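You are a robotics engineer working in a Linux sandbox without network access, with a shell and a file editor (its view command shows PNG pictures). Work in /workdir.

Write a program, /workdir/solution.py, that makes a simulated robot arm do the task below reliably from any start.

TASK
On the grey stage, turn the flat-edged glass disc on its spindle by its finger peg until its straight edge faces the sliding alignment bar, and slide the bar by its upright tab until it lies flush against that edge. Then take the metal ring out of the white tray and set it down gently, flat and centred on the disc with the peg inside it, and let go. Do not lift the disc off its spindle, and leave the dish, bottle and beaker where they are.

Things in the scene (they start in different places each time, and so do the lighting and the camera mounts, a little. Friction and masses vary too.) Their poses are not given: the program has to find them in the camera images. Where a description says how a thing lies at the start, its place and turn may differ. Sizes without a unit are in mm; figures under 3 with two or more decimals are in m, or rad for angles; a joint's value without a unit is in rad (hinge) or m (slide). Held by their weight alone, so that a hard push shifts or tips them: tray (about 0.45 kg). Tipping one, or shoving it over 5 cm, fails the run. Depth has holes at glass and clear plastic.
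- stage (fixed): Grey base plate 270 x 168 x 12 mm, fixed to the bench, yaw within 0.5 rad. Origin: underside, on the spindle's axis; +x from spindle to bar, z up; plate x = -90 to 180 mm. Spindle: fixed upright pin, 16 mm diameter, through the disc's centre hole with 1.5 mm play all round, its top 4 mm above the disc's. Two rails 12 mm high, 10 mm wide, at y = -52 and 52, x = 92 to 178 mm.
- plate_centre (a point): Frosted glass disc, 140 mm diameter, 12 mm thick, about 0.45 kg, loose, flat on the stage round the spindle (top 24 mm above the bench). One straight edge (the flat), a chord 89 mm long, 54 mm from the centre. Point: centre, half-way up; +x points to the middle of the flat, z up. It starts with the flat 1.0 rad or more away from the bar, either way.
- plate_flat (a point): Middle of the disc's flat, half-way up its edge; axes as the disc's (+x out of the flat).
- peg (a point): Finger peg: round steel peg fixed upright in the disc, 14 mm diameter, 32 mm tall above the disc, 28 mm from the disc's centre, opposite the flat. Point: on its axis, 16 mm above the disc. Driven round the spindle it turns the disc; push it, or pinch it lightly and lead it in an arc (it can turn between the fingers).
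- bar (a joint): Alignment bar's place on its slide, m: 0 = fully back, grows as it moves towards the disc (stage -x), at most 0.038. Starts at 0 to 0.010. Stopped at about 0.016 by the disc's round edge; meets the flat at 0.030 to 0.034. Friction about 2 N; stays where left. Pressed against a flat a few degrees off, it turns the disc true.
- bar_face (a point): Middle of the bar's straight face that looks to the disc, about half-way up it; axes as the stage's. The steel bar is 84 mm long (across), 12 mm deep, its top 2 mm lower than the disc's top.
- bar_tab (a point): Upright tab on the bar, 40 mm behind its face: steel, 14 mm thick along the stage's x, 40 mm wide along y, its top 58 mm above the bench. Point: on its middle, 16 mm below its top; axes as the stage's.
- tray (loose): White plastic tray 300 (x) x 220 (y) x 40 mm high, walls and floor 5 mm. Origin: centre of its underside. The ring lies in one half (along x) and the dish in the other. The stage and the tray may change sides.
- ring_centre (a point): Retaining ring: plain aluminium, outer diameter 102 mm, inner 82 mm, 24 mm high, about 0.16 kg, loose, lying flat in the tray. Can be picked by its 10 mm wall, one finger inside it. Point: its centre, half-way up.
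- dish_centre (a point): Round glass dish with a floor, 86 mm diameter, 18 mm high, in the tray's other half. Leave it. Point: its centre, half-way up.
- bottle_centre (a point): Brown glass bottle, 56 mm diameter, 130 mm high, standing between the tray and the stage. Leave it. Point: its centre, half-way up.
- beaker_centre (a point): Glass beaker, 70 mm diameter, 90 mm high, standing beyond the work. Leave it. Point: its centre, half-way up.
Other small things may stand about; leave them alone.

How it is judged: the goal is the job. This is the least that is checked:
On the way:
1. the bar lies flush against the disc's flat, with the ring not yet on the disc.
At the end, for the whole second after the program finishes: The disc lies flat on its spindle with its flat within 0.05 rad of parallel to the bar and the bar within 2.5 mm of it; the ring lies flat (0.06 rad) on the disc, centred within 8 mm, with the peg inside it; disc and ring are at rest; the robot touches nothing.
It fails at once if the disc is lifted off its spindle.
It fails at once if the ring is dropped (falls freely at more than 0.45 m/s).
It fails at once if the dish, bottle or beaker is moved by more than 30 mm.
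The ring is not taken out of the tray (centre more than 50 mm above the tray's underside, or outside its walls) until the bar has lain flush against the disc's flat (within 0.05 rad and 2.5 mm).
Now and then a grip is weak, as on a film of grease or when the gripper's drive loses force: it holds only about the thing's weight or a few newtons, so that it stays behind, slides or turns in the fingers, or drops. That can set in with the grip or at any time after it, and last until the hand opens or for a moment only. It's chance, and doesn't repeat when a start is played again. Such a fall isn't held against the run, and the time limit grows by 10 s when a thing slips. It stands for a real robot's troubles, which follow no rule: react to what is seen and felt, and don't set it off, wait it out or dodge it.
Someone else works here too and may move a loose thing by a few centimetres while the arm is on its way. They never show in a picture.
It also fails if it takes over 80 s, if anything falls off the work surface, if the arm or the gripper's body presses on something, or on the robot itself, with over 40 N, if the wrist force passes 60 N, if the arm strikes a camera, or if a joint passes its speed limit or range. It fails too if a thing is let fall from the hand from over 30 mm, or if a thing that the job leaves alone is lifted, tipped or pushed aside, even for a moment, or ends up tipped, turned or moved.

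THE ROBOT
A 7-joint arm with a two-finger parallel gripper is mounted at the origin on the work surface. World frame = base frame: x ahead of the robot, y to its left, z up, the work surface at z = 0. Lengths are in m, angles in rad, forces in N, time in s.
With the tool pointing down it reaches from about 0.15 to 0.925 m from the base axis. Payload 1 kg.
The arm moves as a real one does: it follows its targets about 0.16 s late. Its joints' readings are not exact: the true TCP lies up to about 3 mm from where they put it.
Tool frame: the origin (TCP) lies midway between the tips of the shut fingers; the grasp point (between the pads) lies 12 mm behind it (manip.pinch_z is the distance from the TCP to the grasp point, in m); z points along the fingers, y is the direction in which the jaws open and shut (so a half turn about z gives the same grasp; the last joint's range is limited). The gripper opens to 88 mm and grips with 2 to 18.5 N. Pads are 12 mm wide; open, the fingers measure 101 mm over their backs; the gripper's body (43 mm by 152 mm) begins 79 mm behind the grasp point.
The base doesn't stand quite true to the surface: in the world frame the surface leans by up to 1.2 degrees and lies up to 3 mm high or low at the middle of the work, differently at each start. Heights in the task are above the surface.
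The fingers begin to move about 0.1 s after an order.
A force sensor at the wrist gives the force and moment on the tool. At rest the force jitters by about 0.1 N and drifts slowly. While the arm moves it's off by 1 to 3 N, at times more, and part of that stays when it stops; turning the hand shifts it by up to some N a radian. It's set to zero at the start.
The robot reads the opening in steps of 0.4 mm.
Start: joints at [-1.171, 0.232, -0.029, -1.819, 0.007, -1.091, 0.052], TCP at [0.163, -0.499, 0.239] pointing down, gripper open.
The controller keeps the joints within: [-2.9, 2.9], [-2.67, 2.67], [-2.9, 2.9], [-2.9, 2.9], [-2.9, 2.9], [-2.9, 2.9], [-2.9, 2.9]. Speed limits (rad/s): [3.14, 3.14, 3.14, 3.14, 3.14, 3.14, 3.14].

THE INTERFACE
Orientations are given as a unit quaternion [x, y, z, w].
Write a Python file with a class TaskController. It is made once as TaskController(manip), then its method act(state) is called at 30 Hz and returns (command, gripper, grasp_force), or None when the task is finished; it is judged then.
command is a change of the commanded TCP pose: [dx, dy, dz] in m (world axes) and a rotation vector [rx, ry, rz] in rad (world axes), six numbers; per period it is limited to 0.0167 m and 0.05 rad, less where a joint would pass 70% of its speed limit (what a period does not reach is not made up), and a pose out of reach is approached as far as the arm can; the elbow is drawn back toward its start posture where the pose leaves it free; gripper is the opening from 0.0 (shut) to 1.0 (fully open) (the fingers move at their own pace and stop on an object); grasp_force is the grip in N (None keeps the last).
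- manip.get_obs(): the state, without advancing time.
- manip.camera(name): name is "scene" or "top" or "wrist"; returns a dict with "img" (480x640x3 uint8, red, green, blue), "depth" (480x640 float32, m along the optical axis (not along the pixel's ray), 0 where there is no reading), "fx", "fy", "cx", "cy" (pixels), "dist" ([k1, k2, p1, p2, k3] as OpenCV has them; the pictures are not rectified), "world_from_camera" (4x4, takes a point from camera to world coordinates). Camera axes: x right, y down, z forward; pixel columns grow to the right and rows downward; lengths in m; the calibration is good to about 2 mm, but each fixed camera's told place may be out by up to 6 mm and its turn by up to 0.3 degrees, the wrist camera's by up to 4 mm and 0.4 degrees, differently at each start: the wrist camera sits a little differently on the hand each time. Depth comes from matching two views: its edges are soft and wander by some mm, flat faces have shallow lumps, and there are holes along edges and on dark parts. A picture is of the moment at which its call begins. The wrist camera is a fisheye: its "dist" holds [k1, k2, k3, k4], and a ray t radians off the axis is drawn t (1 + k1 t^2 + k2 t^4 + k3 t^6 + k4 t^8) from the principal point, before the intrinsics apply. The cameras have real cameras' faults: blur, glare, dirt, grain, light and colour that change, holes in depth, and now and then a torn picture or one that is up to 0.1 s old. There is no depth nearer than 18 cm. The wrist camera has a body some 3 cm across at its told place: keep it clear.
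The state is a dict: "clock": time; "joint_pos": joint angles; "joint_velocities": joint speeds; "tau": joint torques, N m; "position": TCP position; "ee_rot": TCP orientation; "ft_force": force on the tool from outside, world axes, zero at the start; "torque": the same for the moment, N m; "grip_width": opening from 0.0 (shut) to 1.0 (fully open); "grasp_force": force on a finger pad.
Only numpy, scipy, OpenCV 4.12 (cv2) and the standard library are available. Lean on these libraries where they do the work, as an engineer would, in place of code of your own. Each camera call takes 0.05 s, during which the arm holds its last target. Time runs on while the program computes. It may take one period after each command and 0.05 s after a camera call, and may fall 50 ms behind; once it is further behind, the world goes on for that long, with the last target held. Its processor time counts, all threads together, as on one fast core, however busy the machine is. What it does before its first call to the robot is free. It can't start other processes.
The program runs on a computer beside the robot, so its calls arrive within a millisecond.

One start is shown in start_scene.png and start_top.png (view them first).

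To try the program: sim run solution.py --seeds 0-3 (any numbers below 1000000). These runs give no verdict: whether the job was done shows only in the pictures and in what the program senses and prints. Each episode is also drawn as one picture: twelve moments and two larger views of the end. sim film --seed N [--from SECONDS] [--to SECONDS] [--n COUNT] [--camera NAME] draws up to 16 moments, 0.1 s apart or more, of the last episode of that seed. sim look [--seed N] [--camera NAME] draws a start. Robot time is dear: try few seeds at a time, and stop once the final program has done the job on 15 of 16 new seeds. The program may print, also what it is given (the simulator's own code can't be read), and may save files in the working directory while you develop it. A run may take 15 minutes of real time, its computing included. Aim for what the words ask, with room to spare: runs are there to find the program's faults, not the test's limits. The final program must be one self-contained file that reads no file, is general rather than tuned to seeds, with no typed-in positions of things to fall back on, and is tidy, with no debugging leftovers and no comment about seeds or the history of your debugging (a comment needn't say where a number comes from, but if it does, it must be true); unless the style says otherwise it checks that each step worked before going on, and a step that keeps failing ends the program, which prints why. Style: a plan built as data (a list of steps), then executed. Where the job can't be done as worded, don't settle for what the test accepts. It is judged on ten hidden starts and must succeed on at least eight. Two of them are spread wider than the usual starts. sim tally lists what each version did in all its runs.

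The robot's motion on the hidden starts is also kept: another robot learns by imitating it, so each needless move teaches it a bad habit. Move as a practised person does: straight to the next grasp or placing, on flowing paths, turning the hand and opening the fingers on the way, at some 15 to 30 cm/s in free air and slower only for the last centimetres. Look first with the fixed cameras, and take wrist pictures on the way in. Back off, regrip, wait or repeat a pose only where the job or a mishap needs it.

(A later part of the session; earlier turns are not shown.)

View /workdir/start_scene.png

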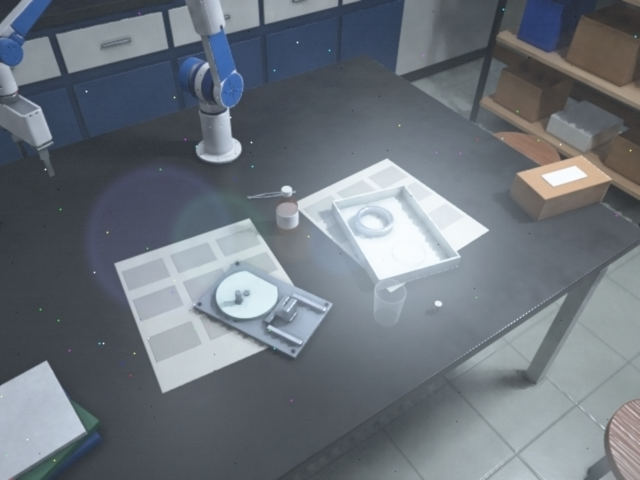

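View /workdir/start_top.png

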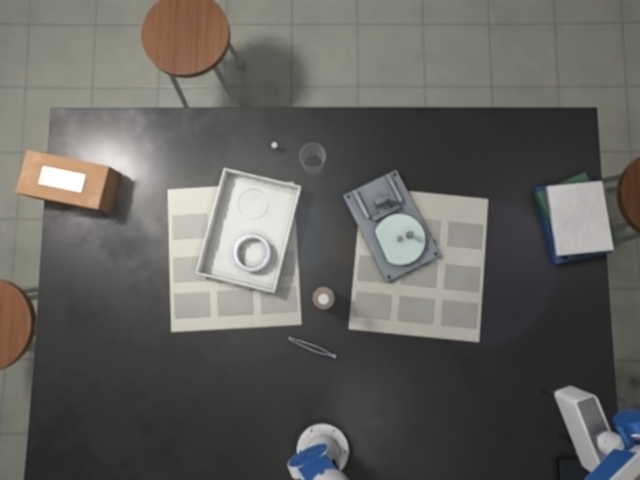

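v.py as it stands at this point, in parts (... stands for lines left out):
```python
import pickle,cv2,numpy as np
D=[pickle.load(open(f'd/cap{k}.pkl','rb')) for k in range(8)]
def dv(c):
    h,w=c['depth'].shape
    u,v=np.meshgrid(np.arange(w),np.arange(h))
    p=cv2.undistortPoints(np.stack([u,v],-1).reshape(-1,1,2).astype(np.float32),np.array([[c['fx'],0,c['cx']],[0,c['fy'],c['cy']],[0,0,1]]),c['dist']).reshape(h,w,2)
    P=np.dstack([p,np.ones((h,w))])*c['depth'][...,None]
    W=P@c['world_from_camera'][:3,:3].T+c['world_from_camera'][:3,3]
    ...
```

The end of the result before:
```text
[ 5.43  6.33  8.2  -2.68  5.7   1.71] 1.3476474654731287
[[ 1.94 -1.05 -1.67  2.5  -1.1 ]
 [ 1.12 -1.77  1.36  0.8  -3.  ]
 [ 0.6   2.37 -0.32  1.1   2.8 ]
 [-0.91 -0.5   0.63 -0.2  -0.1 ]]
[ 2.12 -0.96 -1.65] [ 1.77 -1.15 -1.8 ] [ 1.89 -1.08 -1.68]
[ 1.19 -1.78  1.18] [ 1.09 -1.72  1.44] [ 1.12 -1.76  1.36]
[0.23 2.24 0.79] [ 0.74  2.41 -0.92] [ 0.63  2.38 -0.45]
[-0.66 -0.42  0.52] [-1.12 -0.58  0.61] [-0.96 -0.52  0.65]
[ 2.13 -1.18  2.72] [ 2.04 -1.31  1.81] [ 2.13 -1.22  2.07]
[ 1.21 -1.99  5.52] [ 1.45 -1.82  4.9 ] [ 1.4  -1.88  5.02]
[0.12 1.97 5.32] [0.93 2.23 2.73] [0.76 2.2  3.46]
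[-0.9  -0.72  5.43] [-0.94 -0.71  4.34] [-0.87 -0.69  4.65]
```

```bash
cd /workdir; cat > solution.py <<'E'
"""Turn the glass disc's flat to the alignment bar, close the bar on it, and set the ring on the disc.

The fixed cameras give the layout; wrist depth pictures taken on the way in refine it.  Planning is done in
the bench frame (z = 0 on the work surface).  A hand pose is [x, y, z, yaw, lean about x, lean about y].
The job is the list PLAN at the end of this file.
"""
from collections import Counter, deque
from dataclasses import dataclass
from typing import Callable, NamedTuple, Optional

import cv2
import numpy as np
from scipy.optimize import least_squares
from scipy.spatial.transform import Rotation

cv2.setNumThreads(1)

# The parts (m).  Heights are above the bench, x and y in the stage's frame.
PLATE_MID, PLATE_HALF, PLATE_TOP = 0.045, (0.135, 0.084), 0.012
RAIL_MID, RAIL_HALF, RAIL_TOP = (0.135, 0.052), (0.043, 0.005), 0.024
DISC_R, DISC_FLAT, DISC_TOP, DISC_PLAY = 0.070, 0.054, 0.024, 0.0015
PEG_ARM, PEG_R, PEG_TOP = 0.028, 0.007, 0.056
BAR_HOME, BAR_HALF, BAR_TOP = 0.086, (0.006, 0.042), 0.022
TAB_BEHIND, TAB_HALF, TAB_TOP = 0.040, (0.007, 0.020), 0.058
RING_MID, RING_WALL, RING_H = 0.046, 0.010, 0.024
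TRAY_HALF, TRAY_WALL, TRAY_TOP = (0.150, 0.110), 0.005, 0.040
BEAKER_TOP = 0.090

# The hand (m, rad).
JAW_MAX, PAD_HALF = 0.088, 0.006
BODY_HALF, BODY_ABOVE = (0.022, 0.076), 0.091
FINGER_SECTIONS = ((-0.0027, 0.0054, 0.0063), (-0.036, 0.0057, 0.0082))  # tool z, half width, thickness
HOLE_SPREAD = 0.0017  # how far a depth hole reaches past the outline of a near thing, rad
YAW_RANGE = 2.6  # of the hand, either side of the arm's bearing
LAG = 0.2  # s, until the arm has caught up with its target

# How the job is done.
SPEED, LIFT_SPEED, NEAR_SPEED, CREEP_SPEED, TURN_SPEED, RAMP = 0.27, 0.18, 0.08, 0.012, 1.25, 0.4
OVER_STAGE = 0.074  # height that clears the peg and the tab
PEG_GRIP_Z, TAB_PUSH_Z, RING_GRIP_DEPTH = 0.039, 0.040, 0.017
PEG_OPENING, TAB_OPENING, RING_OPENING = 0.040, 0.012, 0.036
PEG_FORCE, RING_FORCE = 8.0, 18.5
FLUSH_FORCE, TOUCH_FORCE, BUMP_FORCE = 9.0, 3.0, 9.0
TRIES = 4


class Fault(Exception):
    """A step did not work; `back_to` overrides the step at which the plan is taken up again."""

    def __init__(self, why, back_to=None):
        super().__init__(why)
        self.back_to = back_to


# ---------------------------------------------------------------- geometry

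def unit(angle):
    return np.array([np.cos(angle), np.sin(angle)])


def wrap(angle):
    return (angle + np.pi) % (2 * np.pi) - np.pi


def norm(v):
    return np.linalg.norm(v, axis=-1)


def frame_of(rotation, origin):
    frame = np.eye(4)
    frame[:3, :3], frame[:3, 3] = rotation.as_matrix(), origin
    return frame


def outof(frame, points):
    return points @ frame[:3, :3].T + frame[:3, 3]


def into(frame, points):
    return (points - frame[:3, 3]) @ frame[:3, :3]


def leaning(lean):
    return Rotation.from_rotvec([lean[0], lean[1], 0.0])


def hand_rotation(pose):
    return leaning(pose[4:6]) * Rotation.from_euler("xz", [np.pi, pose[3]])


def hand_pose(xy, z, yaw):
    return np.array([xy[0], xy[1], z, yaw, 0.0, 0.0])


def yaw_excess(yaw, xy):
    """How far a yaw lies outside the wrist's range at a place, with its sign."""
    twist = yaw - np.arctan2(xy[1], xy[0])
    return twist - np.clip(twist, -YAW_RANGE, YAW_RANGE)


def local(xy, origin, yaw):
    c, s = unit(yaw)
    x, y = xy[..., 0] - origin[0], xy[..., 1] - origin[1]
    return c * x + s * y, c * y - s * x


def box(x, y, half):
    """Signed distance to a rectangle about the origin."""
    return np.maximum(abs(x) - half[0], abs(y) - half[1])


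def annulus(x, y):
    """Signed distance to the ring's wall."""
    return abs(np.hypot(x, y) - RING_MID) - RING_WALL / 2


def coverage(xy):
    """Share of the directions round the origin in which there is a point."""
    return len(np.unique(np.floor(np.arctan2(xy[:, 1], xy[:, 0]) * 18 / np.pi))) / 36


def robust_fit(residual, start, scale, units=1.0):
    return least_squares(residual, start, loss="cauchy", f_scale=scale, x_scale=units, max_nfev=8, ftol=1e-3).x


def fit_plane(xy, z, bands):
    """Coefficients of z = a x + b y + c through the points that lie within ever narrower bands of it."""
    terms, plane = np.c_[xy, np.ones(len(z))], np.array([0.0, 0.0, np.median(z)])
    for band in bands:
        near = abs(terms @ plane - z) < band
        plane = np.linalg.lstsq(terms[near], z[near], rcond=None)[0]
    return plane


def plane_frame(plane, xy):
    """The frame that lies in a plane above the place xy."""
    return frame_of(leaning(np.arctan([plane[1], -plane[0]])), [*xy, plane @ [*xy, 1.0]])


# ---------------------------------------------------------------- the parts' shapes

class Stage(NamedTuple):
    """The spindle's place, the stage's yaw, the disc's turn and play on it, the bar's slide, the bench's height."""
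    x: float
    y: float
    yaw: float
    turn: float = 0.0
    bar: float = 0.005
    play_x: float = 0.0
    play_y: float = 0.0
    z: float = 0.0

    def point(self, x, y=0.0):
        return np.array([self.x, self.y]) + x * unit(self.yaw) + y * unit(self.yaw + np.pi / 2)

    @property
    def disc(self):
        return self.point(self.play_x, self.play_y)

    @property
    def peg(self):
        return self.disc - PEG_ARM * unit(self.yaw + self.turn)

    @property
    def gap(self):
        return BAR_HOME - self.bar - self.play_x - DISC_FLAT

    def parts(self, xy, tier):
        """(Signed distance, top) of the parts in a tier: 0 the plate, 1 what lies on it, 2 the handles."""
        x, y = local(xy, self, self.yaw)
        if tier == 0:
            return [(box(x - PLATE_MID, y, PLATE_HALF), PLATE_TOP)]
        u, v = local(xy, self.disc, self.yaw + self.turn)
        face = BAR_HOME - self.bar
        if tier == 1:
            return [(np.maximum(np.hypot(u, v) - DISC_R, u - DISC_FLAT), DISC_TOP),
                    (box(x - RAIL_MID[0], abs(y) - RAIL_MID[1], RAIL_HALF), RAIL_TOP),
                    (box(x - face - BAR_HALF[0], y, BAR_HALF), BAR_TOP)]
        return [(np.hypot(u + PEG_ARM, v) - PEG_R, PEG_TOP), (box(x - face - TAB_BEHIND, y, TAB_HALF), TAB_TOP)]

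    def height(self, xy, blur):
        height = np.zeros(xy.shape[:-1])
        for tier in range(3):
            for distance, top in self.parts(xy, tier):
                height += np.maximum(top - height, 0) * inside(distance, blur)
        return height


def inside(distance, blur):
    return np.clip(0.5 - distance / blur, 0, 1)


def stage_template(xy, blur):
    return np.mean([Stage(0, 0, 0, turn).height(xy, blur) for turn in (1.2, np.pi, -1.2)], axis=0)


def tray_template(xy, blur):
    edge = box(xy[..., 0], xy[..., 1], TRAY_HALF)
    return TRAY_WALL * inside(edge, blur) + 0.6 * TRAY_TOP * inside(abs(edge + TRAY_WALL / 2) - TRAY_WALL, blur)


def ring_template(xy, blur):
    return TRAY_WALL + 0.8 * RING_H * inside(annulus(xy[..., 0], xy[..., 1]), blur)


class Ring(NamedTuple):
    """The middle of the ring's top face, and its lean about x and y."""
    top: np.ndarray
    lean: np.ndarray

    @property
    def frame(self):
        return frame_of(leaning(self.lean), self.top)

    def grip(self, yaw, side, back=0.0):
        """The hand pose that grips the wall on the ring's left (side 1) or right, `back` short of it."""
        point = [*(side * RING_MID * unit(yaw + np.pi / 2)), back - RING_GRIP_DEPTH]
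        return np.r_[outof(self.frame, np.array(point)), yaw, self.lean]


# ---------------------------------------------------------------- vision

class Lens:
    """The rays of a camera's pixels, scaled to unit depth, for every `step`th row and column."""

    def __init__(self, shot, fisheye):
        self.matrix = np.array([[shot["fx"], 0, shot["cx"]], [0, shot["fy"], shot["cy"]], [0, 0, 1.0]])
        self.dist = np.asarray(shot["dist"], float)
        self.undistort = cv2.fisheye.undistortPoints if fisheye else cv2.undistortPoints
        self.step = 2 if fisheye else 1
        v, u = np.indices(shot["depth"].shape)[:, ::self.step, ::self.step]
        self.grid = self.rays(np.c_[u.ravel(), v.ravel()]).reshape(*u.shape, 3).astype(np.float32)

    def rays(self, pixels):
        xy = self.undistort(pixels.astype(float).reshape(-1, 1, 2), self.matrix, self.dist).reshape(-1, 2)
        return np.c_[xy, np.ones(len(xy))]


class View:
    """A depth picture as points in the frame in which the camera's pose is given."""

    def __init__(self, lens, depth, pose):
        self.lens, self.pose, self.eye = lens, pose, pose[:3, 3]
        self.depth = cv2.medianBlur(depth, 3)
        depth = self.depth[::lens.step, ::lens.step]
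        self.rays = lens.grid @ pose[:3, :3].T.astype(np.float32)
        self.points = self.rays * depth[..., None] + self.eye.astype(np.float32)
        self.valid = depth > 0
        self.sound = cv2.erode(self.valid.astype(np.uint8), np.ones((3, 3))) > 0

    def near(self, xy, reach):
        x, y = self.points[..., 0] - np.float32(xy[0]), self.points[..., 1] - np.float32(xy[1])
        return self.sound & (x * x + y * y < reach ** 2)

    def holes(self, z, size):
        """Where the holes at least `size` pixels wide would be if they stood at height z."""
        holes = cv2.morphologyEx((~self.valid).astype(np.uint8), cv2.MORPH_OPEN, np.ones((size, size)))
        rays = self.rays[(holes > 0) & (self.rays[..., 2] < -0.3)]
        return self.eye + rays * (z - self.eye[2]) / rays[:, 2:]

    def outline(self, frame, mask, level, top, most):
        """Sight lines that graze the things which rise through `level` to `top`, in `frame`.

        Each is given by its xy at both heights; whichever lies nearer the thing is on its edge.
        """
        rise = self.points @ frame[:3, 2].astype(np.float32) - np.float32(frame[:3, 3] @ frame[:3, 2] + level)
        found = []
        for a, b in ((np.s_[1:], np.s_[:-1]), (np.s_[:, 1:], np.s_[:, :-1])):
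            cut = (rise[a] * rise[b] < 0) & mask[a] & mask[b]
            share = (rise[a][cut] / (rise[a][cut] - rise[b][cut]))[:, None]
            found.append(self.points[a][cut] * (1 - share) + self.points[b][cut] * share)
        low, eye = into(frame, np.concatenate(found)), into(frame, self.eye)
        low = low[::len(low) // most + 1]
        high = low + (eye - low) * (top - level) / (eye[2] - level)
        return np.stack([low[:, :2], high[:, :2]])

    def silhouette(self):
        """Camera-frame rays round whatever is too near for a depth reading: the hand and what it holds."""
        near = cv2.morphologyEx((self.depth == 0).astype(np.uint8), cv2.MORPH_OPEN, np.ones((7, 7)))
        contours = cv2.findContours(near, cv2.RETR_LIST, cv2.CHAIN_APPROX_NONE)[0]
        long = [contour[::2, 0] for contour in contours if len(contour) > 200]
        return self.lens.rays(np.concatenate(long)) if long else np.zeros((0, 3))


class HeightMap:
    """Heights over the part of the bench in front of the robot, for finding known shapes."""
    LOW, HIGH, CELL = np.array([0.2, -0.6]), np.array([0.95, 0.6]), 0.006

    def __init__(self, points):
        shape = np.ceil((self.HIGH - self.LOW) / self.CELL).astype(int)
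        cells = np.rint((points[:, :2] - self.LOW) / self.CELL).astype(int)
        keep = ((cells >= 0) & (cells < shape)).all(1) & (points[:, 2] > -0.02) & (points[:, 2] < 0.16)
        index = np.ravel_multi_index(cells[keep].T, shape)
        count = np.bincount(index, minlength=shape.prod()).reshape(shape)
        total = np.bincount(index, np.minimum(points[keep, 2], TAB_TOP), shape.prod()).reshape(shape)
        self.seen = (count > 0).astype(np.float32)
        self.height = (total / np.maximum(count, 1)).astype(np.float32)
        self.xy = self.LOW + self.CELL * np.stack(np.indices(shape), -1)

    def search(self, template, middle, half, yaws, allowed=True):
        """(Normalised correlation, xy, yaw) of the best match of a template that fills the given rectangle."""
        def correlate(image, kernel):
            return cv2.filter2D(image, -1, kernel.astype(np.float32), borderType=cv2.BORDER_CONSTANT)

        n = int(np.hypot(middle + half[0], half[1]) / self.CELL) + 1
        grid = np.stack(np.mgrid[-n:n + 1, -n:n + 1], -1) * self.CELL
        matches = []
        for yaw in yaws:
            x, y = local(grid, (0, 0), yaw)
            window = box(x - middle, y, half) < 0
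            shape = template(np.stack([x, y], -1), 2 * self.CELL) * window
            power = np.sum(shape ** 2)
            seen_power = np.maximum(correlate(self.seen, shape ** 2), 0.5 * power)
            map_power = correlate(self.height ** 2, window) + 0.1 * power
            score = correlate(self.height, shape) / np.sqrt(seen_power * map_power) * allowed
            best = np.unravel_index(score.argmax(), score.shape)
            matches.append((score[best], self.xy[best], yaw))
        return max(matches, key=lambda match: match[0])


def find_bench(view):
    p = view.points[view.sound][::7].astype(float)
    p = p[(p[:, 0] > 0.2) & (p[:, 0] < 0.9) & (abs(p[:, 1]) < 0.55) & (abs(p[:, 2]) < 0.04)]
    if len(p) < 1000:
        return None
    return plane_frame(fit_plane(p[:, :2], p[:, 2], (0.02, 0.01, 0.006, 0.004, 0.004)), (0.0, 0.0))


def fit_stage(view, guess, blur, ring=None):
    """Refine a stage from the outlines of its three tiers; None if the picture does not bear it out."""
    mask = view.near(guess.point(PLATE_MID), 0.2)
    if ring is not None:
        mask &= ~view.near(ring.top, RING_MID + 0.016)
    p = view.points[::3, ::3][mask[::3, ::3]].astype(float)
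    if len(p) < 300:
        return None
    level = plane_frame(fit_plane(p[:, :2], p[:, 2] - guess.height(p[:, :2], 0.001), (0.005, 0.003, 0.002)), guess[:2])
    tiers = ((0.0, PLATE_TOP, 300), (PLATE_TOP, DISC_TOP, 500), (DISC_TOP, TAB_TOP, 150))
    lines = [view.outline(level, mask, (foot + top) / 2, top, most) + level[:2, 3] for foot, top, most in tiers]

    def misses(stage, lines):
        return [np.min([d for d, _ in stage.parts(xy, tier)], axis=(0, 1)) for tier, xy in enumerate(lines)]

    def refine(stage, band):
        kept = [xy[:, abs(miss) < band] for xy, miss in zip(lines, misses(stage, lines))]
        return Stage(*robust_fit(lambda q: np.concatenate([*misses(Stage(*q), kept), q[5:7]]),
                                 stage[:7], band / 4, [1, 1, 10, 15, 1, 1, 1]), level[2, 3])

    def misfit(stage):
        return np.minimum(abs(np.concatenate(misses(stage, lines)[1:])), 0.006).sum()

    stage = refine(guess, 0.02)
    stage = min((stage._replace(turn=stage.turn + a) for a in np.arange(-12, 12) * np.pi / 12), key=misfit)
    stage = refine(refine(stage, 0.01), 0.005)
    hits = abs(misses(stage, lines)[1]) < blur
    x, y = local(lines[1][0, hits], stage.disc, stage.yaw)
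    rim = np.c_[x, y][np.hypot(x, y) < DISC_R + blur]
    return stage if hits.sum() > 100 and coverage(rim) > 0.4 else None


def circle_through(a, b, c):
    """Centres, radii and upward normals of the circles through rows of three points."""
    u, v = b - a, c - a
    w = np.cross(u, v)
    area = np.maximum(norm(w), 1e-9)[:, None]
    offset = np.cross(norm(u)[:, None] ** 2 * v - norm(v)[:, None] ** 2 * u, w) / (2 * area ** 2)
    return a + offset, norm(offset), w / area * np.sign(w[:, 2:])


def find_ring(view, near, reach):
    """Find the ring, flat or leaning, as a circular crest within reach of a place; None if there is none."""
    mask = view.near(near, reach + RING_MID) & (view.points[..., 2] < 0.12)
    height = np.ascontiguousarray(view.points[..., 2])
    per_metre = view.lens.matrix[0, 0] / view.lens.step / view.eye[2]
    wide, narrow = (np.ones((int(size * per_metre) | 1,) * 2) for size in (0.03, 0.008))
    ground = cv2.dilate(cv2.erode(np.where(view.valid, height, np.float32(1)), wide), wide)
    summit = cv2.dilate(np.where(view.valid, height, np.float32(-1)), narrow)
    crest = view.points[mask & (height > ground + 0.009) & (height > summit - 0.004)].astype(float)
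    if len(crest) < 60:
        return None

    random = np.random.default_rng(0)
    few = random.permutation(crest)[:500]
    draws = int(1500 * max(1.0, reach / 0.1) ** 2)
    centres, radii, normals = circle_through(*few[random.integers(len(few), size=(3, draws))])
    fits = np.flatnonzero((abs(radii - RING_MID) < 0.004) & (normals[:, 2] > 0.6))[:400]
    if not len(fits):
        return None
    offsets = few - centres[fits, None]
    axial = np.einsum("cpk,ck->cp", offsets, normals[fits])
    radial = np.sqrt(np.maximum(norm(offsets) ** 2 - axial ** 2, 0))
    best = fits[((abs(axial) < 0.003) & (abs(radial - RING_MID) < 0.006)).sum(1).argmax()]
    normal = normals[best]
    ring = Ring(centres[best], np.arctan2([-normal[1], normal[0]], normal[2]))

    for band in (0.005, 0.003):
        p = into(ring.frame, crest)
        face = crest[(annulus(p[:, 0], p[:, 1]) < 0) & (abs(p[:, 2]) < band)]
        if len(face) < 30:
            return None
        frame = plane_frame(fit_plane(face[:, :2], face[:, 2], (1.0, 0.002)), ring.top[:2])
        lines = view.outline(frame, view.near(ring.top, RING_MID + 0.02), -RING_H / 2, 0.0, 300)
        if lines.shape[1] < 40:
            return None

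        def miss(shift):
            return annulus(lines[..., 0] - shift[0], lines[..., 1] - shift[1]).min(0)

        shift = robust_fit(miss, np.zeros(2), 0.0015)
        ring = Ring(outof(frame, np.r_[shift, 0.0]), Rotation.from_matrix(frame[:3, :3]).as_rotvec()[:2])
    return ring if coverage(lines[0, abs(miss(shift)) < 0.002] - shift) > 0.55 else None


def mount_error(sightings):
    """The shift of the wrist camera on the hand that puts the fingers where their silhouettes are.

    A sighting is (silhouette rays, the camera's told pose in the tool frame, the jaws' opening).
    """
    def miss(xy, mount, opening, side, shift):
        corners = np.array([[x * half, side * (opening / 2 + y * thick), z]
                            for z, half, thick in FINGER_SECTIONS for x in (-1, 1) for y in (0, 1)])
        seen = into(mount, corners - shift)
        seen = seen[:, :2] / seen[:, 2:]
        hull = seen[cv2.convexHull(seen.astype(np.float32), returnPoints=False)[:, 0]]
        edges = np.roll(hull, -1, 0) - hull
        normals = np.c_[edges[:, 1], -edges[:, 0]] / norm(edges)[:, None]
        return (xy @ normals.T - (hull * normals).sum(1)).max(1) - HOLE_SPREAD

    fingers = []
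    for rays, mount, opening in sightings:
        for side in (-1, 1):
            root = into(mount, np.array([PAD_HALF, side * opening / 2, -0.027]))
            xy = rays[rays[:, 1] < root[1] / root[2], :2]
            fingers.append((xy[abs(miss(xy, mount, opening, side, 0.0)) < 0.045], mount, opening, side))
    if sum(len(finger[0]) for finger in fingers) < 60:
        return np.zeros(3)
    shift = np.zeros(3)
    for scale in (0.015, 0.004):
        shift = robust_fit(lambda s: np.concatenate([miss(*finger, s) for finger in fingers]), shift, scale, 0.001)
    return np.clip(shift, -0.005, 0.005)


def fit_held_ring(rays, mount, guess):
    """The middle of the held ring's top face in the tool frame, from its silhouette; None if that is not seen."""
    rays, eye = rays @ mount[:3, :3].T, mount[:3, 3]

    def crossings(top, rays):
        return np.stack([eye + rays * (top[2] + depth - eye[2]) / rays[:, 2:] - top for depth in (0.0, RING_H)])

    def miss(top, rays):
        p = crossings(top, rays)
        return annulus(p[..., 0], p[..., 1]).min(0) - HOLE_SPREAD * abs(eye[2])

    top = guess
    for band in (0.012, 0.004):
        rays = rays[abs(miss(top, rays)) < band]
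        if len(rays) < 100:
            return None
        top = robust_fit(lambda top: miss(top, rays), top, band / 4, 0.001)
    return top if coverage(crossings(top, rays[abs(miss(top, rays)) < 0.0012])[0]) > 0.5 else None


def typical(rows):
    return np.median(np.array(rows), axis=0)


# ---------------------------------------------------------------- clearances

def thin(points, cell):
    """The highest point in each cell of a grid."""
    points = points[np.argsort(-points[:, 2])]
    return points[np.unique(np.rint(points[:, :2] / cell) @ [1e4, 1.0], return_index=True)[1]]


def crowding(pose, opening, points):
    """0 where the hand at a pose has room to spare from the points, 1 where it touches them, more beyond."""
    x, y, z = into(frame_of(hand_rotation(pose), pose[:3]), points).T
    sections = ((0.001, (PAD_HALF, opening / 2 + 0.008), 0.014),
                (-0.036, (0.012, opening / 2 + 0.02), 0.012),
                (-0.058, (0.015, opening / 2 + 0.05), 0.02),
                (0.008 - BODY_ABOVE, BODY_HALF, 0.04))
    return max((1 - box(x, y, half)[z < begins] / room).max(initial=0.0) for begins, half, room in sections)


def skyline(path, reach, points):
    """For each xy of a path, the height of the highest point within reach."""
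    close = norm(path[:, None] - points[:, :2]) < reach
    return np.where(close, points[:, 2], 0.0).max(1, initial=0.0)


# ---------------------------------------------------------------- motion

@dataclass
class Stroke:
    """A movement with smooth ramps; `shape` maps its progress (0 to 1) to an offset of the hand's pose."""
    shape: Callable
    cruise: float
    start: float = 0.0

    def __post_init__(self):
        self.ramp = float(np.clip(np.sqrt(self.cruise * RAMP), 0.12, RAMP))
        self.duration = max(self.cruise, self.ramp) + self.ramp

    @property
    def end(self):
        return self.start + self.duration

    def progress(self, clock):
        def ramped(t):
            t = np.clip(t, 0, self.ramp)
            return t / 2 - self.ramp / (2 * np.pi) * np.sin(np.pi * t / self.ramp)

        t = clock - self.start
        steady = np.clip(t - self.ramp, 0, self.duration - 2 * self.ramp)
        return (ramped(t) + steady + self.ramp / 2 - ramped(self.duration - t)) / (self.duration - self.ramp)


def line(change, speed, start=0.0):
    return Stroke(lambda s: s * change, max(norm(change[:3]) / speed, norm(change[3:]) / TURN_SPEED), start)


def upward(dz):
    return np.array([0.0, 0.0, dz, 0.0, 0.0, 0.0])


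class Arm:
    """The hand's target is a sum of overlapping strokes, so one movement flows into the next."""
    MAX_STEP, MAX_TURN, MAX_TWIST = 0.013, 0.049, 0.06

    def __init__(self, state, bench):
        self.bench, self.bench_rotation = bench, Rotation.from_matrix(bench[:3, :3])
        self.position, self.rotation = np.array(state["position"]), Rotation.from_quat(state["ee_rot"])
        heading = self.rotation.apply([1.0, 0.0, 0.0])
        start = into(bench, self.position)
        self.origin = hand_pose(start, start[2], np.arctan2(heading[1], heading[0]))
        self.strokes = []

    def target(self, clock):
        return self.origin + sum(stroke.shape(stroke.progress(clock)) for stroke in self.strokes)

    @property
    def goal(self):
        return self.origin + sum(stroke.shape(1.0) for stroke in self.strokes)

    @property
    def end(self):
        return max((stroke.end for stroke in self.strokes), default=0.0)

    def add(self, stroke):
        self.strokes.append(stroke)
        return stroke

    def hold(self, pose):
        self.origin, self.strokes = pose, []

    def command(self, clock):
        """The next change of the commanded pose, small enough that the controller carries all of it out."""
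        self.origin = self.origin + sum(s.shape(1.0) for s in self.strokes if s.end <= clock)
        self.strokes = [s for s in self.strokes if s.end > clock]
        pose = self.target(clock)
        step = outof(self.bench, pose[:3]) - self.position
        turn = (self.bench_rotation * hand_rotation(pose) * self.rotation.inv()).as_rotvec()
        swing = np.cross(self.position, step)[2] / norm(self.position[:2]) ** 2
        excess = max(1.0, norm(step) / self.MAX_STEP, norm(turn) / self.MAX_TURN, abs(turn[2] - swing) / self.MAX_TWIST)
        step, turn = step / excess, turn / excess
        self.position, self.rotation = self.position + step, Rotation.from_rotvec(turn) * self.rotation
        return np.r_[step, turn]


# ---------------------------------------------------------------- the job

class TaskController:
    """Runs PLAN.  Steps and checks are generators that yield once per control period and raise Fault."""

    def __init__(self, manip):
        self.manip = manip
        self.state, self.forces = None, deque(maxlen=5)
        self.opening, self.grip_force = JAW_MAX, PEG_FORCE
        self.arm, self.bench, self.lenses = None, np.eye(4), {}
        self.finger_sightings, self.mount, self.mount_shift = [], None, np.zeros(3)
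        self.stage = self.ring = None
        self.tall = self.clutter = None  # points to keep clear of: on the way, and round the ring
        self.skew = 0.0  # the jaws' angle from the peg's direction of travel
        self.side = self.place_yaw = self.held = self.held_width = None
        self.crossing = None  # the level stroke of the latest journey
        self.job = self.execute(PLAN)

    def act(self, state):
        self.state = state
        self.forces.append(np.array(state["ft_force"]))
        if next(self.job, "over") == "over":
            return None
        command = np.zeros(6) if self.arm is None else self.arm.command(self.now)
        return command, self.opening / JAW_MAX, self.grip_force

    def execute(self, plan):
        names, faults, index = [step.name for step in plan], Counter(), 0
        while index < len(plan):
            step = plan[index]
            try:
                yield from step.do(self)
                if step.check:
                    yield from step.check(self)
                index += 1
            except Fault as fault:
                faults[step.name] += 1
                print(f"{self.now:.1f} s, {step.name}: {fault}")
                if faults[step.name] >= TRIES:
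                    print(f"Stopped: '{step.name}' failed {TRIES} times.")
                    return
                index = names.index(fault.back_to or step.back_to)
                yield
        print(f"Done at {self.now:.1f} s.")

    # ---- senses

    @property
    def now(self):
        return self.manip.get_obs()["clock"]

    @property
    def tcp(self):
        return into(self.bench, np.array(self.state["position"]))

    @property
    def width(self):
        return self.state["grip_width"] * JAW_MAX

    @property
    def force(self):
        return np.mean(self.forces, axis=0)

    def look(self, camera):
        state = self.manip.get_obs()
        shot = self.manip.camera(camera)
        if camera not in self.lenses:
            self.lenses[camera] = Lens(shot, fisheye=camera == "wrist")
        pose = np.array(shot["world_from_camera"])
        if camera == "wrist":
            tool = frame_of(Rotation.from_quat(state["ee_rot"]), state["position"])
            if self.mount is None:
                self.mount = np.linalg.inv(tool) @ pose
            pose[:3, 3] += tool[:3, :3] @ self.mount_shift
        return View(self.lenses[camera], shot["depth"], np.linalg.inv(self.bench) @ pose)

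    def calibrate(self, view):
        self.finger_sightings.append((view.silhouette(), self.mount, self.width))
        self.mount_shift = mount_error(self.finger_sightings)

    # ---- movements

    def until(self, clock, watch=None):
        while self.now < clock:
            if watch:
                watch()
            yield

    def move(self, pose, speed, start=None):
        return self.arm.add(line(pose - self.arm.goal, speed, self.now if start is None else start))

    def stop(self):
        """Give up the strokes under way and stay where the hand is."""
        self.arm.hold(np.r_[self.tcp, self.arm.target(self.now)[3:]])

    def travel(self, pose, floor, reach=0.06, hang=0.0, trail=0.3, bow=0.0, apex=0.0):
        """Start one arch to a pose: up, across and down, overlapping as far as the things below allow.

        Between its ends the hand stays above `floor`, and `hang` above tall things within `reach`; `bow` bends
        the way to the left.  It comes down at least `trail` seconds after it has arrived overhead.
        """
        now, begin = max(self.now, self.arm.end - 0.15), self.arm.goal
        change = pose - begin - upward(pose[2] - begin[2])
        length = norm(change[:2])
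        bend = np.r_[-change[1], change[0], np.zeros(4)] * bow / max(length, 1e-6)
        across = Stroke(lambda s: s * change + 4 * s * (1 - s) * bend,
                        max(np.hypot(length, 2.5 * bow) / SPEED, norm(change[3:]) / TURN_SPEED))
        times = np.linspace(0, across.duration, 60)
        path = np.array([begin[:2] + across.shape(s)[:2] for s in across.progress(times)])
        needed = np.maximum(floor, skyline(path, reach, self.tall) + hang + 0.02)
        leaving = np.where(norm(path - begin[:2]) > 0.004, needed, 0.0)
        arriving = np.where(norm(path - pose[:2]) > 0.004, needed, 0.0)
        top = max(np.minimum(leaving, arriving).max() + 0.003, begin[2], pose[2], apex)
        up, down = line(upward(top - begin[2]), LIFT_SPEED), line(upward(pose[2] - top), LIFT_SPEED)

        needed = np.minimum(leaving, arriving)
        delays = np.arange(0, 4, 0.03)
        across.start = now + next(d for d in delays
                                  if (begin[2] + (top - begin[2]) * up.progress(times + d) >= needed).all())
        up.start, times = now, times + across.start
        down.start = max(across.end + trail - down.duration, up.end - up.ramp / 2)
        while (top + (pose[2] - top) * down.progress(times) < needed).any():
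            down.start += 0.03
        self.crossing = across
        for stroke in (up, across, down):
            self.arm.add(stroke)

    def guard(self, limit, why):
        """A watch that stops the hand and raises a Fault when it meets something."""
        rest = self.force

        def watch():
            if norm(self.forces[-1] - rest) > limit:
                self.stop()
                raise Fault(why)
        return watch

    def arrive(self, watch):
        """Wait out the strokes, and make up for any distance by which the arm has fallen short."""
        yield from self.until(self.arm.end + LAG / 2, watch)
        if norm(self.tcp - self.arm.goal[:3]) > 0.003:
            yield from self.until(self.arm.end + 2 * LAG, watch)
            short = self.arm.goal[:3] - self.tcp
            if norm(short) > 0.003:
                self.arm.position = self.arm.position - self.bench[:3, :3] @ short
                yield from self.until(self.now + 2 * LAG, watch)

    def creep(self, direction, distance, limit, rest):
        """Go on slowly until the force against the hand passes the limit; returns whether it did."""
        change = np.r_[direction * distance, np.zeros(3)]
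        self.arm.add(line(change, CREEP_SPEED, max(self.now, self.arm.end - 0.25)))
        while self.now < self.arm.end + LAG:
            if (rest - self.forces[-1]) @ direction > limit:
                self.stop()
                return True
            yield
        return False

    def pinch(self, force):
        """Close the fingers and wait until they have stopped."""
        self.opening, self.grip_force = 0.0, force
        widths, deadline = deque(maxlen=3), self.now + 1.5
        yield from self.until(self.now + 0.2)
        while self.now < deadline and (len(widths) < 3 or np.ptp(widths) > 0.0005):
            widths.append(self.width)
            yield

    def let_go(self, opening):
        self.opening, deadline = opening, self.now + 1.0
        free = min(self.width + 0.008, opening - 0.002)
        while self.width < free and self.now < deadline:
            yield

    # ---- looking first

    def survey(self):
        """Find the bench, the stage, the ring and what stands in the way, with the fixed cameras."""
        for camera in ("top", "scene"):
            self.bench = np.eye(4)
            bench = find_bench(self.look(camera))
            if bench is not None:
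                self.bench = bench
                if self.read_layout(self.look(camera)):
                    self.calibrate(self.look("wrist"))
                    self.arm = Arm(self.state, bench)
                    return
            yield
        raise Fault("neither fixed camera shows the stage, the tray and the ring")

    def read_layout(self, view):
        points = view.points[view.sound].astype(float)
        heights, yaws = HeightMap(points), np.linspace(-0.84, 0.84, 13)
        stage_score, spindle, yaw = heights.search(stage_template, PLATE_MID, np.add(PLATE_HALF, 0.015), yaws)
        tray_score, tray, tray_yaw = heights.search(tray_template, 0.0, np.add(TRAY_HALF, 0.015), yaws)
        in_tray = box(*local(heights.xy, tray, tray_yaw), TRAY_HALF) < -0.035
        ring_score, ring, _ = heights.search(ring_template, 0.0, (0.06, 0.06), [0.0], in_tray)
        if stage_score < 0.8 or tray_score < 0.55 or ring_score < 0.8:
            return False
        self.stage = fit_stage(view, Stage(*spindle, yaw), 0.004)
        if self.stage is None:
            return False
        self.stage = self.stage._replace(turn=wrap(self.stage.turn))
        self.ring = Ring(np.r_[ring, TRAY_WALL + RING_H], np.zeros(2))
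        self.clutter = self.round_ring(view)

        glass = view.holes(BEAKER_TOP / 2, 5) * [1, 1, 2]
        x, y = local(glass, self.stage, self.stage.yaw)
        glass = glass[(box(x - PLATE_MID, y, PLATE_HALF) > 0) & (box(*local(glass, tray, tray_yaw), TRAY_HALF) > 0)]
        tall = np.r_[points[(points[:, 2] > OVER_STAGE) & (points[:, 2] < 0.18)], glass]
        self.tall = thin(tall[(tall[:, 0] > 0.25) & (tall[:, 0] < 0.95) & (abs(tall[:, 1]) < 0.55)], 0.01)
        return True

    def round_ring(self, view):
        """What stands near the ring, without the ring.  In the top view, holes count: they may be the dish."""
        points = view.points[view.near(self.ring.top, 0.14)].astype(float)
        if view.lens is not self.lenses.get("wrist"):
            points = np.r_[points, view.holes(TRAY_WALL + RING_H / 2, 1)]
        x, y, z = into(self.ring.frame, points).T
        beside = (annulus(x, y) > 0.009) & (np.hypot(x, y) < 0.14) & (z > -RING_GRIP_DEPTH - 0.001)
        return thin(points[beside], 0.004)

    # ---- the disc

    def peg_grip(self, z):
        return hand_pose(self.stage.peg, self.stage.z + z, self.stage.yaw + self.stage.turn - self.skew)

    def choose_way_round(self):
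        """The hand turns with the disc, jaws along the peg's way, skewed only where the wrist's range asks."""
        def skew(turn):
            return yaw_excess(self.stage.yaw + turn, self.stage.peg)

        short = wrap(self.stage.turn)
        turn = min((short, short - np.copysign(2 * np.pi, short)), key=lambda t: abs(t) + 3 * abs(skew(t)))
        self.stage, self.skew = self.stage._replace(turn=turn), skew(turn)

    def see_stage(self, fits):
        """Add a wrist picture's fit of the stage to `fits`, and go by the latest three."""
        view = self.look("wrist")
        stage = fit_stage(view, self.stage, 0.002)
        if stage is not None:
            fits.append(stage._replace(turn=self.stage.turn + wrap(stage.turn - self.stage.turn)))
            self.stage = Stage(*typical(fits[-3:]))
        return view

    def reach_peg(self):
        self.opening = PEG_OPENING
        self.choose_way_round()
        self.travel(self.peg_grip(OVER_STAGE), OVER_STAGE, trail=0.55, apex=0.11)
        yield from self.until(self.crossing.end - 0.55)
        fits, deadline = [], self.arm.end + 1.0
        while len(fits) < 3 or self.now < deadline - 1.45:
            if self.now > deadline:
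                raise Fault("the wrist camera does not find the stage", "look")
            view = self.see_stage(fits)
            if fits:
                if abs(yaw_excess(self.peg_grip(0)[3], self.stage.peg)) > 0.1:
                    self.choose_way_round()
                self.move(self.peg_grip(OVER_STAGE), NEAR_SPEED)
            yield
            if len(self.finger_sightings) < 3:
                self.calibrate(view)
            yield from self.until(self.now + 0.06)
        watch = self.guard(BUMP_FORCE, "the fingers met something on the way down")
        if norm(self.arm.target(self.now + 0.2)[:2] - self.stage.peg) > 0.008:
            yield from self.until(self.arm.end - 0.2)
        self.move(self.peg_grip(PEG_GRIP_Z), NEAR_SPEED)
        yield from self.arrive(watch)

    def pinch_peg(self):
        yield from self.pinch(PEG_FORCE)

    def peg_is_held(self):
        if abs(self.width - 2 * PEG_R) > 0.003:
            why = f"the fingers closed to {self.width * 1000:.1f} mm, not on the peg"
            yield from self.let_go(PEG_OPENING)
            raise Fault(why)

    def turn_disc(self):
        """Lead the peg round the spindle until it is opposite the bar, and let it go."""
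        stage, begin = self.stage, self.arm.goal
        spindle = (stage.disc + stage.point(0.0)) / 2

        def on_circle(s):
            angle = stage.yaw + (1 - s) * stage.turn
            return hand_pose(spindle - PEG_ARM * unit(angle), begin[2], angle - self.skew)

        self.arm.add(Stroke(lambda s: on_circle(s) - on_circle(0) + s * (on_circle(0) - begin),
                            abs(stage.turn) / TURN_SPEED, self.now))
        try:
            yield from self.until(self.arm.end + LAG / 2, self.guard(20.0, "the disc does not turn freely"))
        except Fault:
            yield from self.let_go(PEG_OPENING)
            raise
        yield from self.let_go(2 * PEG_R + 0.016)
        self.stage = stage._replace(turn=0.0)

    # ---- the bar

    def behind_tab(self, face, gap=0.0):
        """The hand's pose with the fingers `gap` behind the tab when the bar's face is at stage x = `face`."""
        xy = self.stage.point(face + TAB_BEHIND + TAB_HALF[0] + PAD_HALF + gap)
        return hand_pose(xy, self.stage.z + TAB_PUSH_Z, self.stage.yaw)

    def reach_tab(self):
        above = self.stage.z + OVER_STAGE
        self.travel(self.behind_tab(BAR_HOME - self.stage.bar, 0.009), above, reach=0.03, apex=above + 0.008)
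        while self.tcp[2] < above - 0.008 and self.now < self.crossing.end:
            yield
        self.opening = TAB_OPENING

    def see_disc_and_bar(self):
        """The stage as the wrist camera sees it now, from up to four pictures; None if it does not."""
        for _ in range(4):
            stage = fit_stage(self.look("wrist"), self.stage, 0.002)
            yield
            if stage is not None:
                return stage._replace(turn=wrap(stage.turn))
            yield
        return None

    def flat_faces_bar(self):
        seen = yield from self.see_disc_and_bar()
        if seen is None or abs(seen.turn) > 0.2:
            self.arm.hold(self.arm.target(self.now))
            if seen is None:
                raise Fault("the wrist camera does not find the disc")
            self.stage = self.stage._replace(turn=seen.turn)
            raise Fault(f"the flat is still {seen.turn:.2f} rad from the bar")

    def push_bar(self):
        yield from self.until(self.arm.end - 0.1, self.guard(BUMP_FORCE, "the fingers came down on something"))
        rest, inward = self.force, np.r_[-unit(self.stage.yaw), 0.0]
        self.move(self.behind_tab(DISC_FLAT - DISC_PLAY, 0.004), NEAR_SPEED / 1.5)
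        met = yield from self.creep(inward, 0.010, FLUSH_FORCE, rest)
        self.arm.add(line(np.r_[-0.004 * inward, np.zeros(3)], NEAR_SPEED, self.now))
        self.stage = self.stage._replace(bar=BAR_HOME - DISC_FLAT + DISC_PLAY, play_x=-DISC_PLAY, play_y=0.0)
        if not met:
            raise Fault("the bar did not come up against the disc")

    def require_flush(self, seen):
        if abs(seen.turn) > 0.035 or seen.gap > 0.002:
            self.arm.hold(self.arm.target(self.now))
            self.stage = self.stage._replace(turn=seen.turn, bar=seen.bar)
            raise Fault(f"the bar is {seen.gap * 1000:.1f} mm and {seen.turn:.3f} rad from flush",
                        "reach the peg" if abs(seen.turn) > 0.2 else "reach the tab")

    def bar_is_flush(self):
        while self.tcp[2] < self.stage.z + 0.095 and self.now < self.crossing.end:
            yield
        seen = yield from self.see_disc_and_bar()
        if seen is None:
            self.arm.hold(self.arm.target(self.now))
            raise Fault("the wrist camera does not find the bar")
        self.require_flush(seen)
        x, y = np.clip(local(seen.disc, self.stage, self.stage.yaw), -0.0025, 0.0025)
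        self.stage = self.stage._replace(play_x=(x - DISC_PLAY) / 2, play_y=y / 2)

    # ---- the ring

    def ring_on_disc(self, rise=0.0):
        return Ring(np.r_[self.stage.disc, self.stage.z + DISC_TOP + RING_H + rise], np.zeros(2))

    def choose_ring_grip(self):
        """The yaw and side of the grip with room for the hand at both ends and the least turning between."""
        now, ring, seat = self.arm.goal[3], self.ring, self.ring_on_disc()
        yaws = now + np.arange(-12, 13) * np.pi / 12
        near_ring = np.r_[self.clutter, self.tall[norm(self.tall[:, :2] - ring.top[:2]) < 0.2]]
        near_seat = self.tall[norm(self.tall[:, :2] - seat.top[:2]) < 0.2]

        def cost(ring, yaw, side, points):
            pose = ring.grip(yaw, side)
            if yaw_excess(yaw, pose):
                return 100.0
            low = ring.top[2] - RING_GRIP_DEPTH - pose[2]
            return 6 * crowding(pose, RING_OPENING, points) ** 2 + 30 * low

        choices = []
        for side in (1, -1):
            pick = np.array([cost(ring, yaw, side, near_ring) for yaw in yaws]) + 0.5 * abs(yaws - now)
            place = np.array([cost(seat, yaw, side, near_seat) for yaw in yaws])
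            place += 100 * (abs(wrap(yaws + side * np.pi / 2 - self.stage.yaw)) > 1.9)  # the peg's side
            total = pick[:, None] + place + 0.5 * abs(yaws[:, None] - yaws)
            i, j = np.unravel_index(total.argmin(), total.shape)
            choices.append((total[i, j] - 0.3 * (side == self.side), yaws[i], side, yaws[j]))
        _, yaw, self.side, self.place_yaw = min(choices)
        return yaw

    def over_ring(self, yaw):
        return self.ring.grip(yaw, self.side, RING_GRIP_DEPTH + 0.034)

    def head_for_ring(self):
        self.opening = RING_OPENING
        pose = self.over_ring(self.choose_ring_grip())
        self.travel(pose, max(self.stage.z + OVER_STAGE, pose[2]), trail=0.5, apex=0.115)
        yield

    def reach_ring(self):
        """Follow the ring with the wrist camera on the way in, then come down astride its wall."""
        yield from self.until(self.crossing.end - 0.5)
        seen, last_look = [], self.arm.end - 0.2
        deadline = last_look + 1.5
        while self.now < last_look or len(seen) < 2 or norm(seen[-1].top[:2] - seen[-2].top[:2]) > 0.004:
            if self.now > deadline:
                raise Fault("the ring is not where it was")
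            view = self.look("wrist")
            ring = find_ring(view, self.ring.top, 0.1)
            yield
            if ring is not None:
                if seen and norm(ring.top[:2] - seen[-1].top[:2]) > 0.008:
                    seen = []
                seen.append(ring)
                self.follow_ring(seen, view)
            yield
        watch = self.guard(BUMP_FORCE, "the fingers met something on the way down")
        if norm(self.arm.target(self.now + 0.15)[:2] - self.arm.goal[:2]) > 0.005:
            yield from self.until(self.arm.end - 0.15)
        self.move(self.ring.grip(self.arm.goal[3], self.side), NEAR_SPEED * 1.2)
        yield from self.arrive(watch)

    def follow_ring(self, seen, view):
        lean = typical([ring.lean for ring in seen[-3:]])
        lean = lean * min(1.0, 0.6 / norm(lean)) if norm(lean) > 0.05 else np.zeros(2)
        self.ring, yaw = Ring(typical([ring.top for ring in seen[-3:]]), lean), self.arm.goal[3]
        if len(seen) == 1:
            self.clutter = self.round_ring(view)
            if crowding(self.ring.grip(yaw, self.side), RING_OPENING, self.clutter) > 0.6:
                yaw = self.choose_ring_grip()
        self.move(self.over_ring(yaw), LIFT_SPEED / 1.5)

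    def grip_ring(self):
        yield from self.pinch(RING_FORCE)
        self.held_width = self.width
        self.held = np.array([0.0, self.side * RING_MID, -RING_GRIP_DEPTH])

    def ring_is_gripped(self):
        if not RING_WALL - 0.002 < self.width < RING_WALL + 0.004:
            why = f"the fingers closed to {self.width * 1000:.1f} mm, not on the ring's wall"
            yield from self.let_go(RING_OPENING)
            raise Fault(why)

    def holding_ring_at(self, ring):
        """The hand's pose that puts the held ring in the given place."""
        pose = hand_pose((0, 0), 0, self.place_yaw)
        pose[:3] = ring.top - hand_rotation(pose).apply(self.held)
        return pose

    def watch_ring(self):
        if self.width < RING_WALL / 2:
            self.arm.hold(self.arm.target(self.now))
            self.ring = Ring(self.tcp + hand_rotation(self.arm.goal).apply(self.held), np.zeros(2))
            raise Fault("the ring slipped out of the fingers")

    def carry_ring(self):
        """Carry the ring low, bending the way round tall things, and see how it sits in the fingers."""
        pose = self.holding_ring_at(self.ring_on_disc(OVER_STAGE - DISC_TOP - 0.004))
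        begin, end, reach = self.ring.top[:2], self.stage.disc, RING_MID + 0.05
        s = np.linspace(0, 1, 25)[:, None]
        left = np.array([begin[1] - end[1], end[0] - begin[0]]) / max(norm(end - begin), 1e-6)

        def cost(bow):
            path = begin + s * (end - begin) + 4 * s * (1 - s) * bow * left
            return abs(bow) + 2 * skyline(path[3:-3], reach, self.tall).max()

        bow = min(np.linspace(-0.2, 0.2, 9) * norm(end - begin), key=cost)
        self.travel(pose, pose[2], reach, RING_H - RING_GRIP_DEPTH, trail=0.0, bow=bow,
                    load=self.held)
        yield from self.until(self.crossing.end - 0.35, self.watch_ring)

    def ring_sits_square(self):
        mount = self.mount.copy()
        mount[:3, 3] += self.mount_shift
        for _ in range(3):
            self.watch_ring()
            held = fit_held_ring(self.look("wrist").silhouette(), mount, self.held)
            if held is not None:
                self.held = held
                self.move(self.holding_ring_at(self.ring_on_disc(OVER_STAGE - DISC_TOP - 0.004)), NEAR_SPEED)
                return
            yield
        print("held ring not seen")

    def lower_ring(self):
        yield from self.until(self.arm.end - 0.12, self.watch_ring)
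        self.move(self.holding_ring_at(self.ring_on_disc(0.004)), NEAR_SPEED)
        bump = self.guard(BUMP_FORCE, "the ring met something on the way down")
        yield from self.until(self.arm.end - 0.25, lambda: (self.watch_ring(), bump()))
        met = yield from self.creep(np.array([0.0, 0.0, -1.0]), 0.010, TOUCH_FORCE, self.force)
        yield from self.let_go(RING_OPENING - 0.008)
        self.ring = self.ring_on_disc()

    def withdraw(self):
        self.move(self.arm.goal + upward(0.085), LIFT_SPEED)
        yield from self.until(self.arm.end - 0.1)

    def ring_is_seated(self):
        for _ in range(4):
            view = self.look("wrist")
            ring = find_ring(view, self.stage.disc, 0.1)
            yield
            seen = None if ring is None else fit_stage(view, self.stage, 0.002, ring)
            if seen is not None:
                break
        else:
            raise Fault("the ring is not seen on the disc")
        self.ring, off = ring, norm(ring.top[:2] - seen.disc)
        if off > 0.005 or norm(ring.lean) > 0.05 or abs(ring.top[2] - seen.z - DISC_TOP - RING_H) > 0.004:
            raise Fault(f"the ring lies {off * 1000:.1f} mm off centre and leans by {norm(ring.lean):.2f} rad")
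        print(f"Ring {off * 1000:.1f} mm off centre, flat {wrap(seen.turn):.3f} rad off, gap {seen.gap * 1000:.1f} mm.")


class Step(NamedTuple):
    name: str
    do: Callable
    check: Optional[Callable]
    back_to: str


Job = TaskController
PLAN = [
    Step("look", Job.survey, None, "look"),
    Step("reach the peg", Job.reach_peg, None, "reach the peg"),
    Step("pinch the peg", Job.pinch_peg, Job.peg_is_held, "reach the peg"),
    Step("turn the disc", Job.turn_disc, None, "reach the peg"),
    Step("reach the tab", Job.reach_tab, Job.flat_faces_bar, "reach the peg"),
    Step("push the bar", Job.push_bar, None, "reach the tab"),
    Step("head for the ring", Job.head_for_ring, Job.bar_is_flush, "reach the tab"),
    Step("reach the ring", Job.reach_ring, None, "head for the ring"),
    Step("grip the ring", Job.grip_ring, Job.ring_is_gripped, "head for the ring"),
    Step("carry the ring", Job.carry_ring, Job.ring_sits_square, "head for the ring"),
    Step("lower the ring", Job.lower_ring, None, "head for the ring"),
    Step("withdraw", Job.withdraw, Job.ring_is_seated, "head for the ring"),
]
E
python3 - <<'E'
s=open('/workdir/solution.py').read()
s=s.replace("def travel(self, pose, floor, reach=0.06, hang=0.0, trail=0.3, bow=0.0, apex=0.0):","def travel(self, pose, floor, reach=0.06, hang=0.0, trail=0.3, bow=0.0, apex=0.0, load=(0, 0, 0)):")
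s=s.replace("""        path = np.array([begin[:2] + across.shape(s)[:2] for s in across.progress(times)])
        needed = np.maximum(floor, skyline(path, reach, self.tall) + hang + 0.02)
""","""        poses = np.array([begin + across.shape(s) for s in across.progress(times)])
        path = poses[:, :2]
        middle = path + load[1] * unit(poses[:, 3] - np.pi / 2).T
        needed = np.maximum(floor, skyline(middle, reach, self.tall) + hang + 0.02)
""")
open('/workdir/solution.py','w').write(s)
E
cat > devtail.py <<'E'

import pickle as _pk, os as _os, time as _tm
_Base=TaskController
class _M:
    def __init__(s,m,o): s.m=m; s.o=o; s.pinch_z=m.pinch_z
    def get_obs(s): return s.m.get_obs()
    def camera(s,n):
        st=s.m.get_obs(); c=s.m.camera(n); s.o.pics.append((n,s.o.cur,st,c,s.o.mount_shift.copy())); return c
def _wrap(name):
    f=globals()[name]
    def g(*a,**k):
        r=f(*a,**k)
        if VERB: print('   ',name,round(_me.state['clock'],2),None if r is None else np.round(np.hstack(r)*1000,1).tolist())
        return r
    globals()[name]=g
VERB=True
for _n in('fit_stage','find_ring','fit_held_ring','mount_error'): _wrap(_n)
def _tag(st):
    def do(j):
        j.cur=st.name; print(f'{j.now:.2f} > {st.name} w={j.width*1000:.1f} tcp={np.round(j.tcp*1000,1)}'); return st.do(j)
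    return st._replace(do=do)
PLAN[:]=[_tag(s) for s in PLAN]
class TaskController(_Base):
    def __init__(s,m):
        global _me; _me=s
        s.pics=[]; s.log=[]; s.cur=''; s.hook={}
        super().__init__(_M(m,s))
    def act(s,st):
        try: r=super().act(st)
        except Exception:
            import traceback; traceback.print_exc(); r=None
        if r is not None and 'HOOK' in globals(): r=HOOK(s,st,r)
        s.log.append((s.cur,st,None if s.arm is None else s.arm.position.copy(),r))
        if r is None or st['clock']>78:
            d=f'/workdir/d/r_{s.stage.x*1000:.0f}_{s.stage.y*1000:.0f}'; _os.makedirs(d,exist_ok=True); print(d)
            for f in _os.listdir(d): _os.remove(d+'/'+f)
            _pk.dump(dict(log=s.log,bench=s.bench,stage=tuple(s.stage),tall=s.tall),open(d+'/log.pkl','wb'))
            for i,p in enumerate(s.pics): _pk.dump(p,open(f'{d}/p{i:02d}.pkl','wb'))
            return None
        return r
E
cat > t4.py <<'E'
from solution import *
import pickle,time
class M:
    def __init__(s,d): s.d=d
    def get_obs(s): return s.d['st']
    def camera(s,n): return s.d[n][0]
for k in range(8):
    d=pickle.load(open(f'd/cap{k}.pkl','rb'))
    for cam in('top','scene'):
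        if cam=='scene': d['top']=d['scene']
        c=TaskController(M(d)); c.state=d['st']; t=time.process_time()
        try: list(c.survey()); print(k,cam,np.round(np.array(c.stage)*1000,1),c.ring.top,len(c.tall),c.tall[:,2].max().round(3),(c.mount_shift*1000).round(1),round(time.process_time()-t,2),round(c.choose_ring_grip(),2),c.side)
        except Fault as f: print(k,cam,f)
E
python3 t4.py
```

```text
0 top [ 4.626e+02 -2.163e+02 -3.828e+02  3.380e+01  8.200e+00  8.100e+00
 -2.000e+00  4.000e-01] [0.686 0.198 0.029] 187 0.131 [ 1.7 -1.1 -1.7] 0.27 -0.73 -1
0 scene [ 4.5340e+02 -2.0830e+02 -4.1780e+02  2.7244e+03  6.5000e+00 -2.0000e-01
 -3.0000e-01  2.0000e-01] [0.674 0.204 0.029] 200 0.126 [ 1.7 -1.1 -1.7] 0.24 -0.73 1
1 top [ 5.2810e+02  1.5360e+02  7.3000e+01  2.9313e+03  7.4000e+00  1.4000e+00
  1.1000e+00 -3.0000e-01] [ 0.464 -0.294  0.029] 149 0.131 [-1.2 -0.5  0.5] 0.26 -1.25 1
1 scene [ 5.260e+02  1.575e+02  8.020e+01 -8.145e+02  3.400e+00  1.050e+01
 -6.400e+00  1.000e-01] [ 0.458 -0.294  0.029] 203 0.128 [-1.2 -0.5  0.5] 0.3 -0.47 1
2 top [ 4.621e+02 -2.234e+02 -4.846e+02 -1.597e+03  1.000e-01  1.300e+00
 -6.000e-01  2.000e-01] [0.584 0.198 0.029] 184 0.133 [ 1.  -1.7  1.4] 0.28 -0.73 -1
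2 scene [ 4.552e+02 -2.249e+02 -4.664e+02  6.239e+02 -2.000e-01  1.900e+00
  8.100e+00 -2.000e-01] [0.572 0.204 0.029] 193 0.131 [ 1.  -1.7  1.4] 0.27 -0.73 -1
3 top [ 4.9520e+02  1.1180e+02  4.5020e+02  2.3798e+03  6.9000e+00 -4.0000e-01
  4.0000e-01 -2.0000e-01] [ 0.626 -0.15   0.029] 165 0.132 [ 0.7  2.4 -1.2] 0.26 -1.78 1
3 scene [ 4.9640e+02  1.0480e+02  4.3430e+02  2.3752e+03  5.4000e+00  0.0000e+00
  9.0000e-01 -2.0000e-01] [ 0.62  -0.156  0.029] 153 0.131 [ 0.7  2.4 -1.2] 0.24 -0.73 1
4 top [ 5.139e+02 -2.784e+02 -4.303e+02 -9.290e+01  7.900e+00  7.800e+00
 -2.600e+00  1.000e-01] [0.656 0.12  0.029] 102 0.133 [-1.6 -0.3 -5. ] 0.26 -0.99 1
4 scene [ 5.1630e+02 -2.7700e+02 -4.2370e+02  2.8572e+03  6.9000e+00 -1.6000e+00
  4.0000e-01  1.0000e-01] [0.65  0.126 0.029] 154 0.128 [-1.6 -0.3 -5. ] 0.24 -0.99 -1
5 top [ 4.5320e+02  2.7850e+02 -2.2640e+02  2.9994e+03  9.9000e+00 -8.0000e-01
  7.0000e-01  1.0000e-01] [ 0.542 -0.222  0.029] 184 0.13 [-3.7 -1.3 -3. ] 0.27 -1.78 1
5 scene [ 4.4820e+02  2.7740e+02 -2.0480e+02  2.6962e+03  1.0200e+01  3.0000e+00
  2.5000e+00  8.0000e-01] [ 0.536 -0.222  0.029] 154 0.127 [-3.7 -1.3 -3. ] 0.25 -0.47 -1
6 top [ 4.3490e+02  1.9420e+02 -2.6280e+02  2.0229e+03  3.7000e+00  0.0000e+00
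  1.3000e+00 -1.0000e-01] [ 0.518 -0.258  0.029] 113 0.133 [-1.2  0.7  1.2] 0.27 -1.25 1
6 scene [ 4.3530e+02  2.0050e+02 -3.1460e+02  2.0995e+03  6.9000e+00  1.4000e+00
 -5.4000e+00 -4.0000e-01] [ 0.518 -0.252  0.029] 766 0.128 [-1.2  0.7  1.2] 0.28 -0.73 -1
7 top [ 5.074e+02 -1.081e+02 -1.224e+02  9.391e+02  9.900e+00  2.400e+00
  2.000e-01 -0.000e+00] [0.554 0.264 0.029] 146 0.133 [-0.8 -1.7  1.6] 0.26 -0.73 1
7 scene [ 5.0930e+02 -1.0340e+02 -1.3570e+02  1.1548e+03  1.0200e+01  1.5000e+00
 -1.2000e+00  2.0000e-01] [0.554 0.264 0.029] 195 0.13 [-0.8 -1.7  1.6] 0.23 -1.25 -1
```

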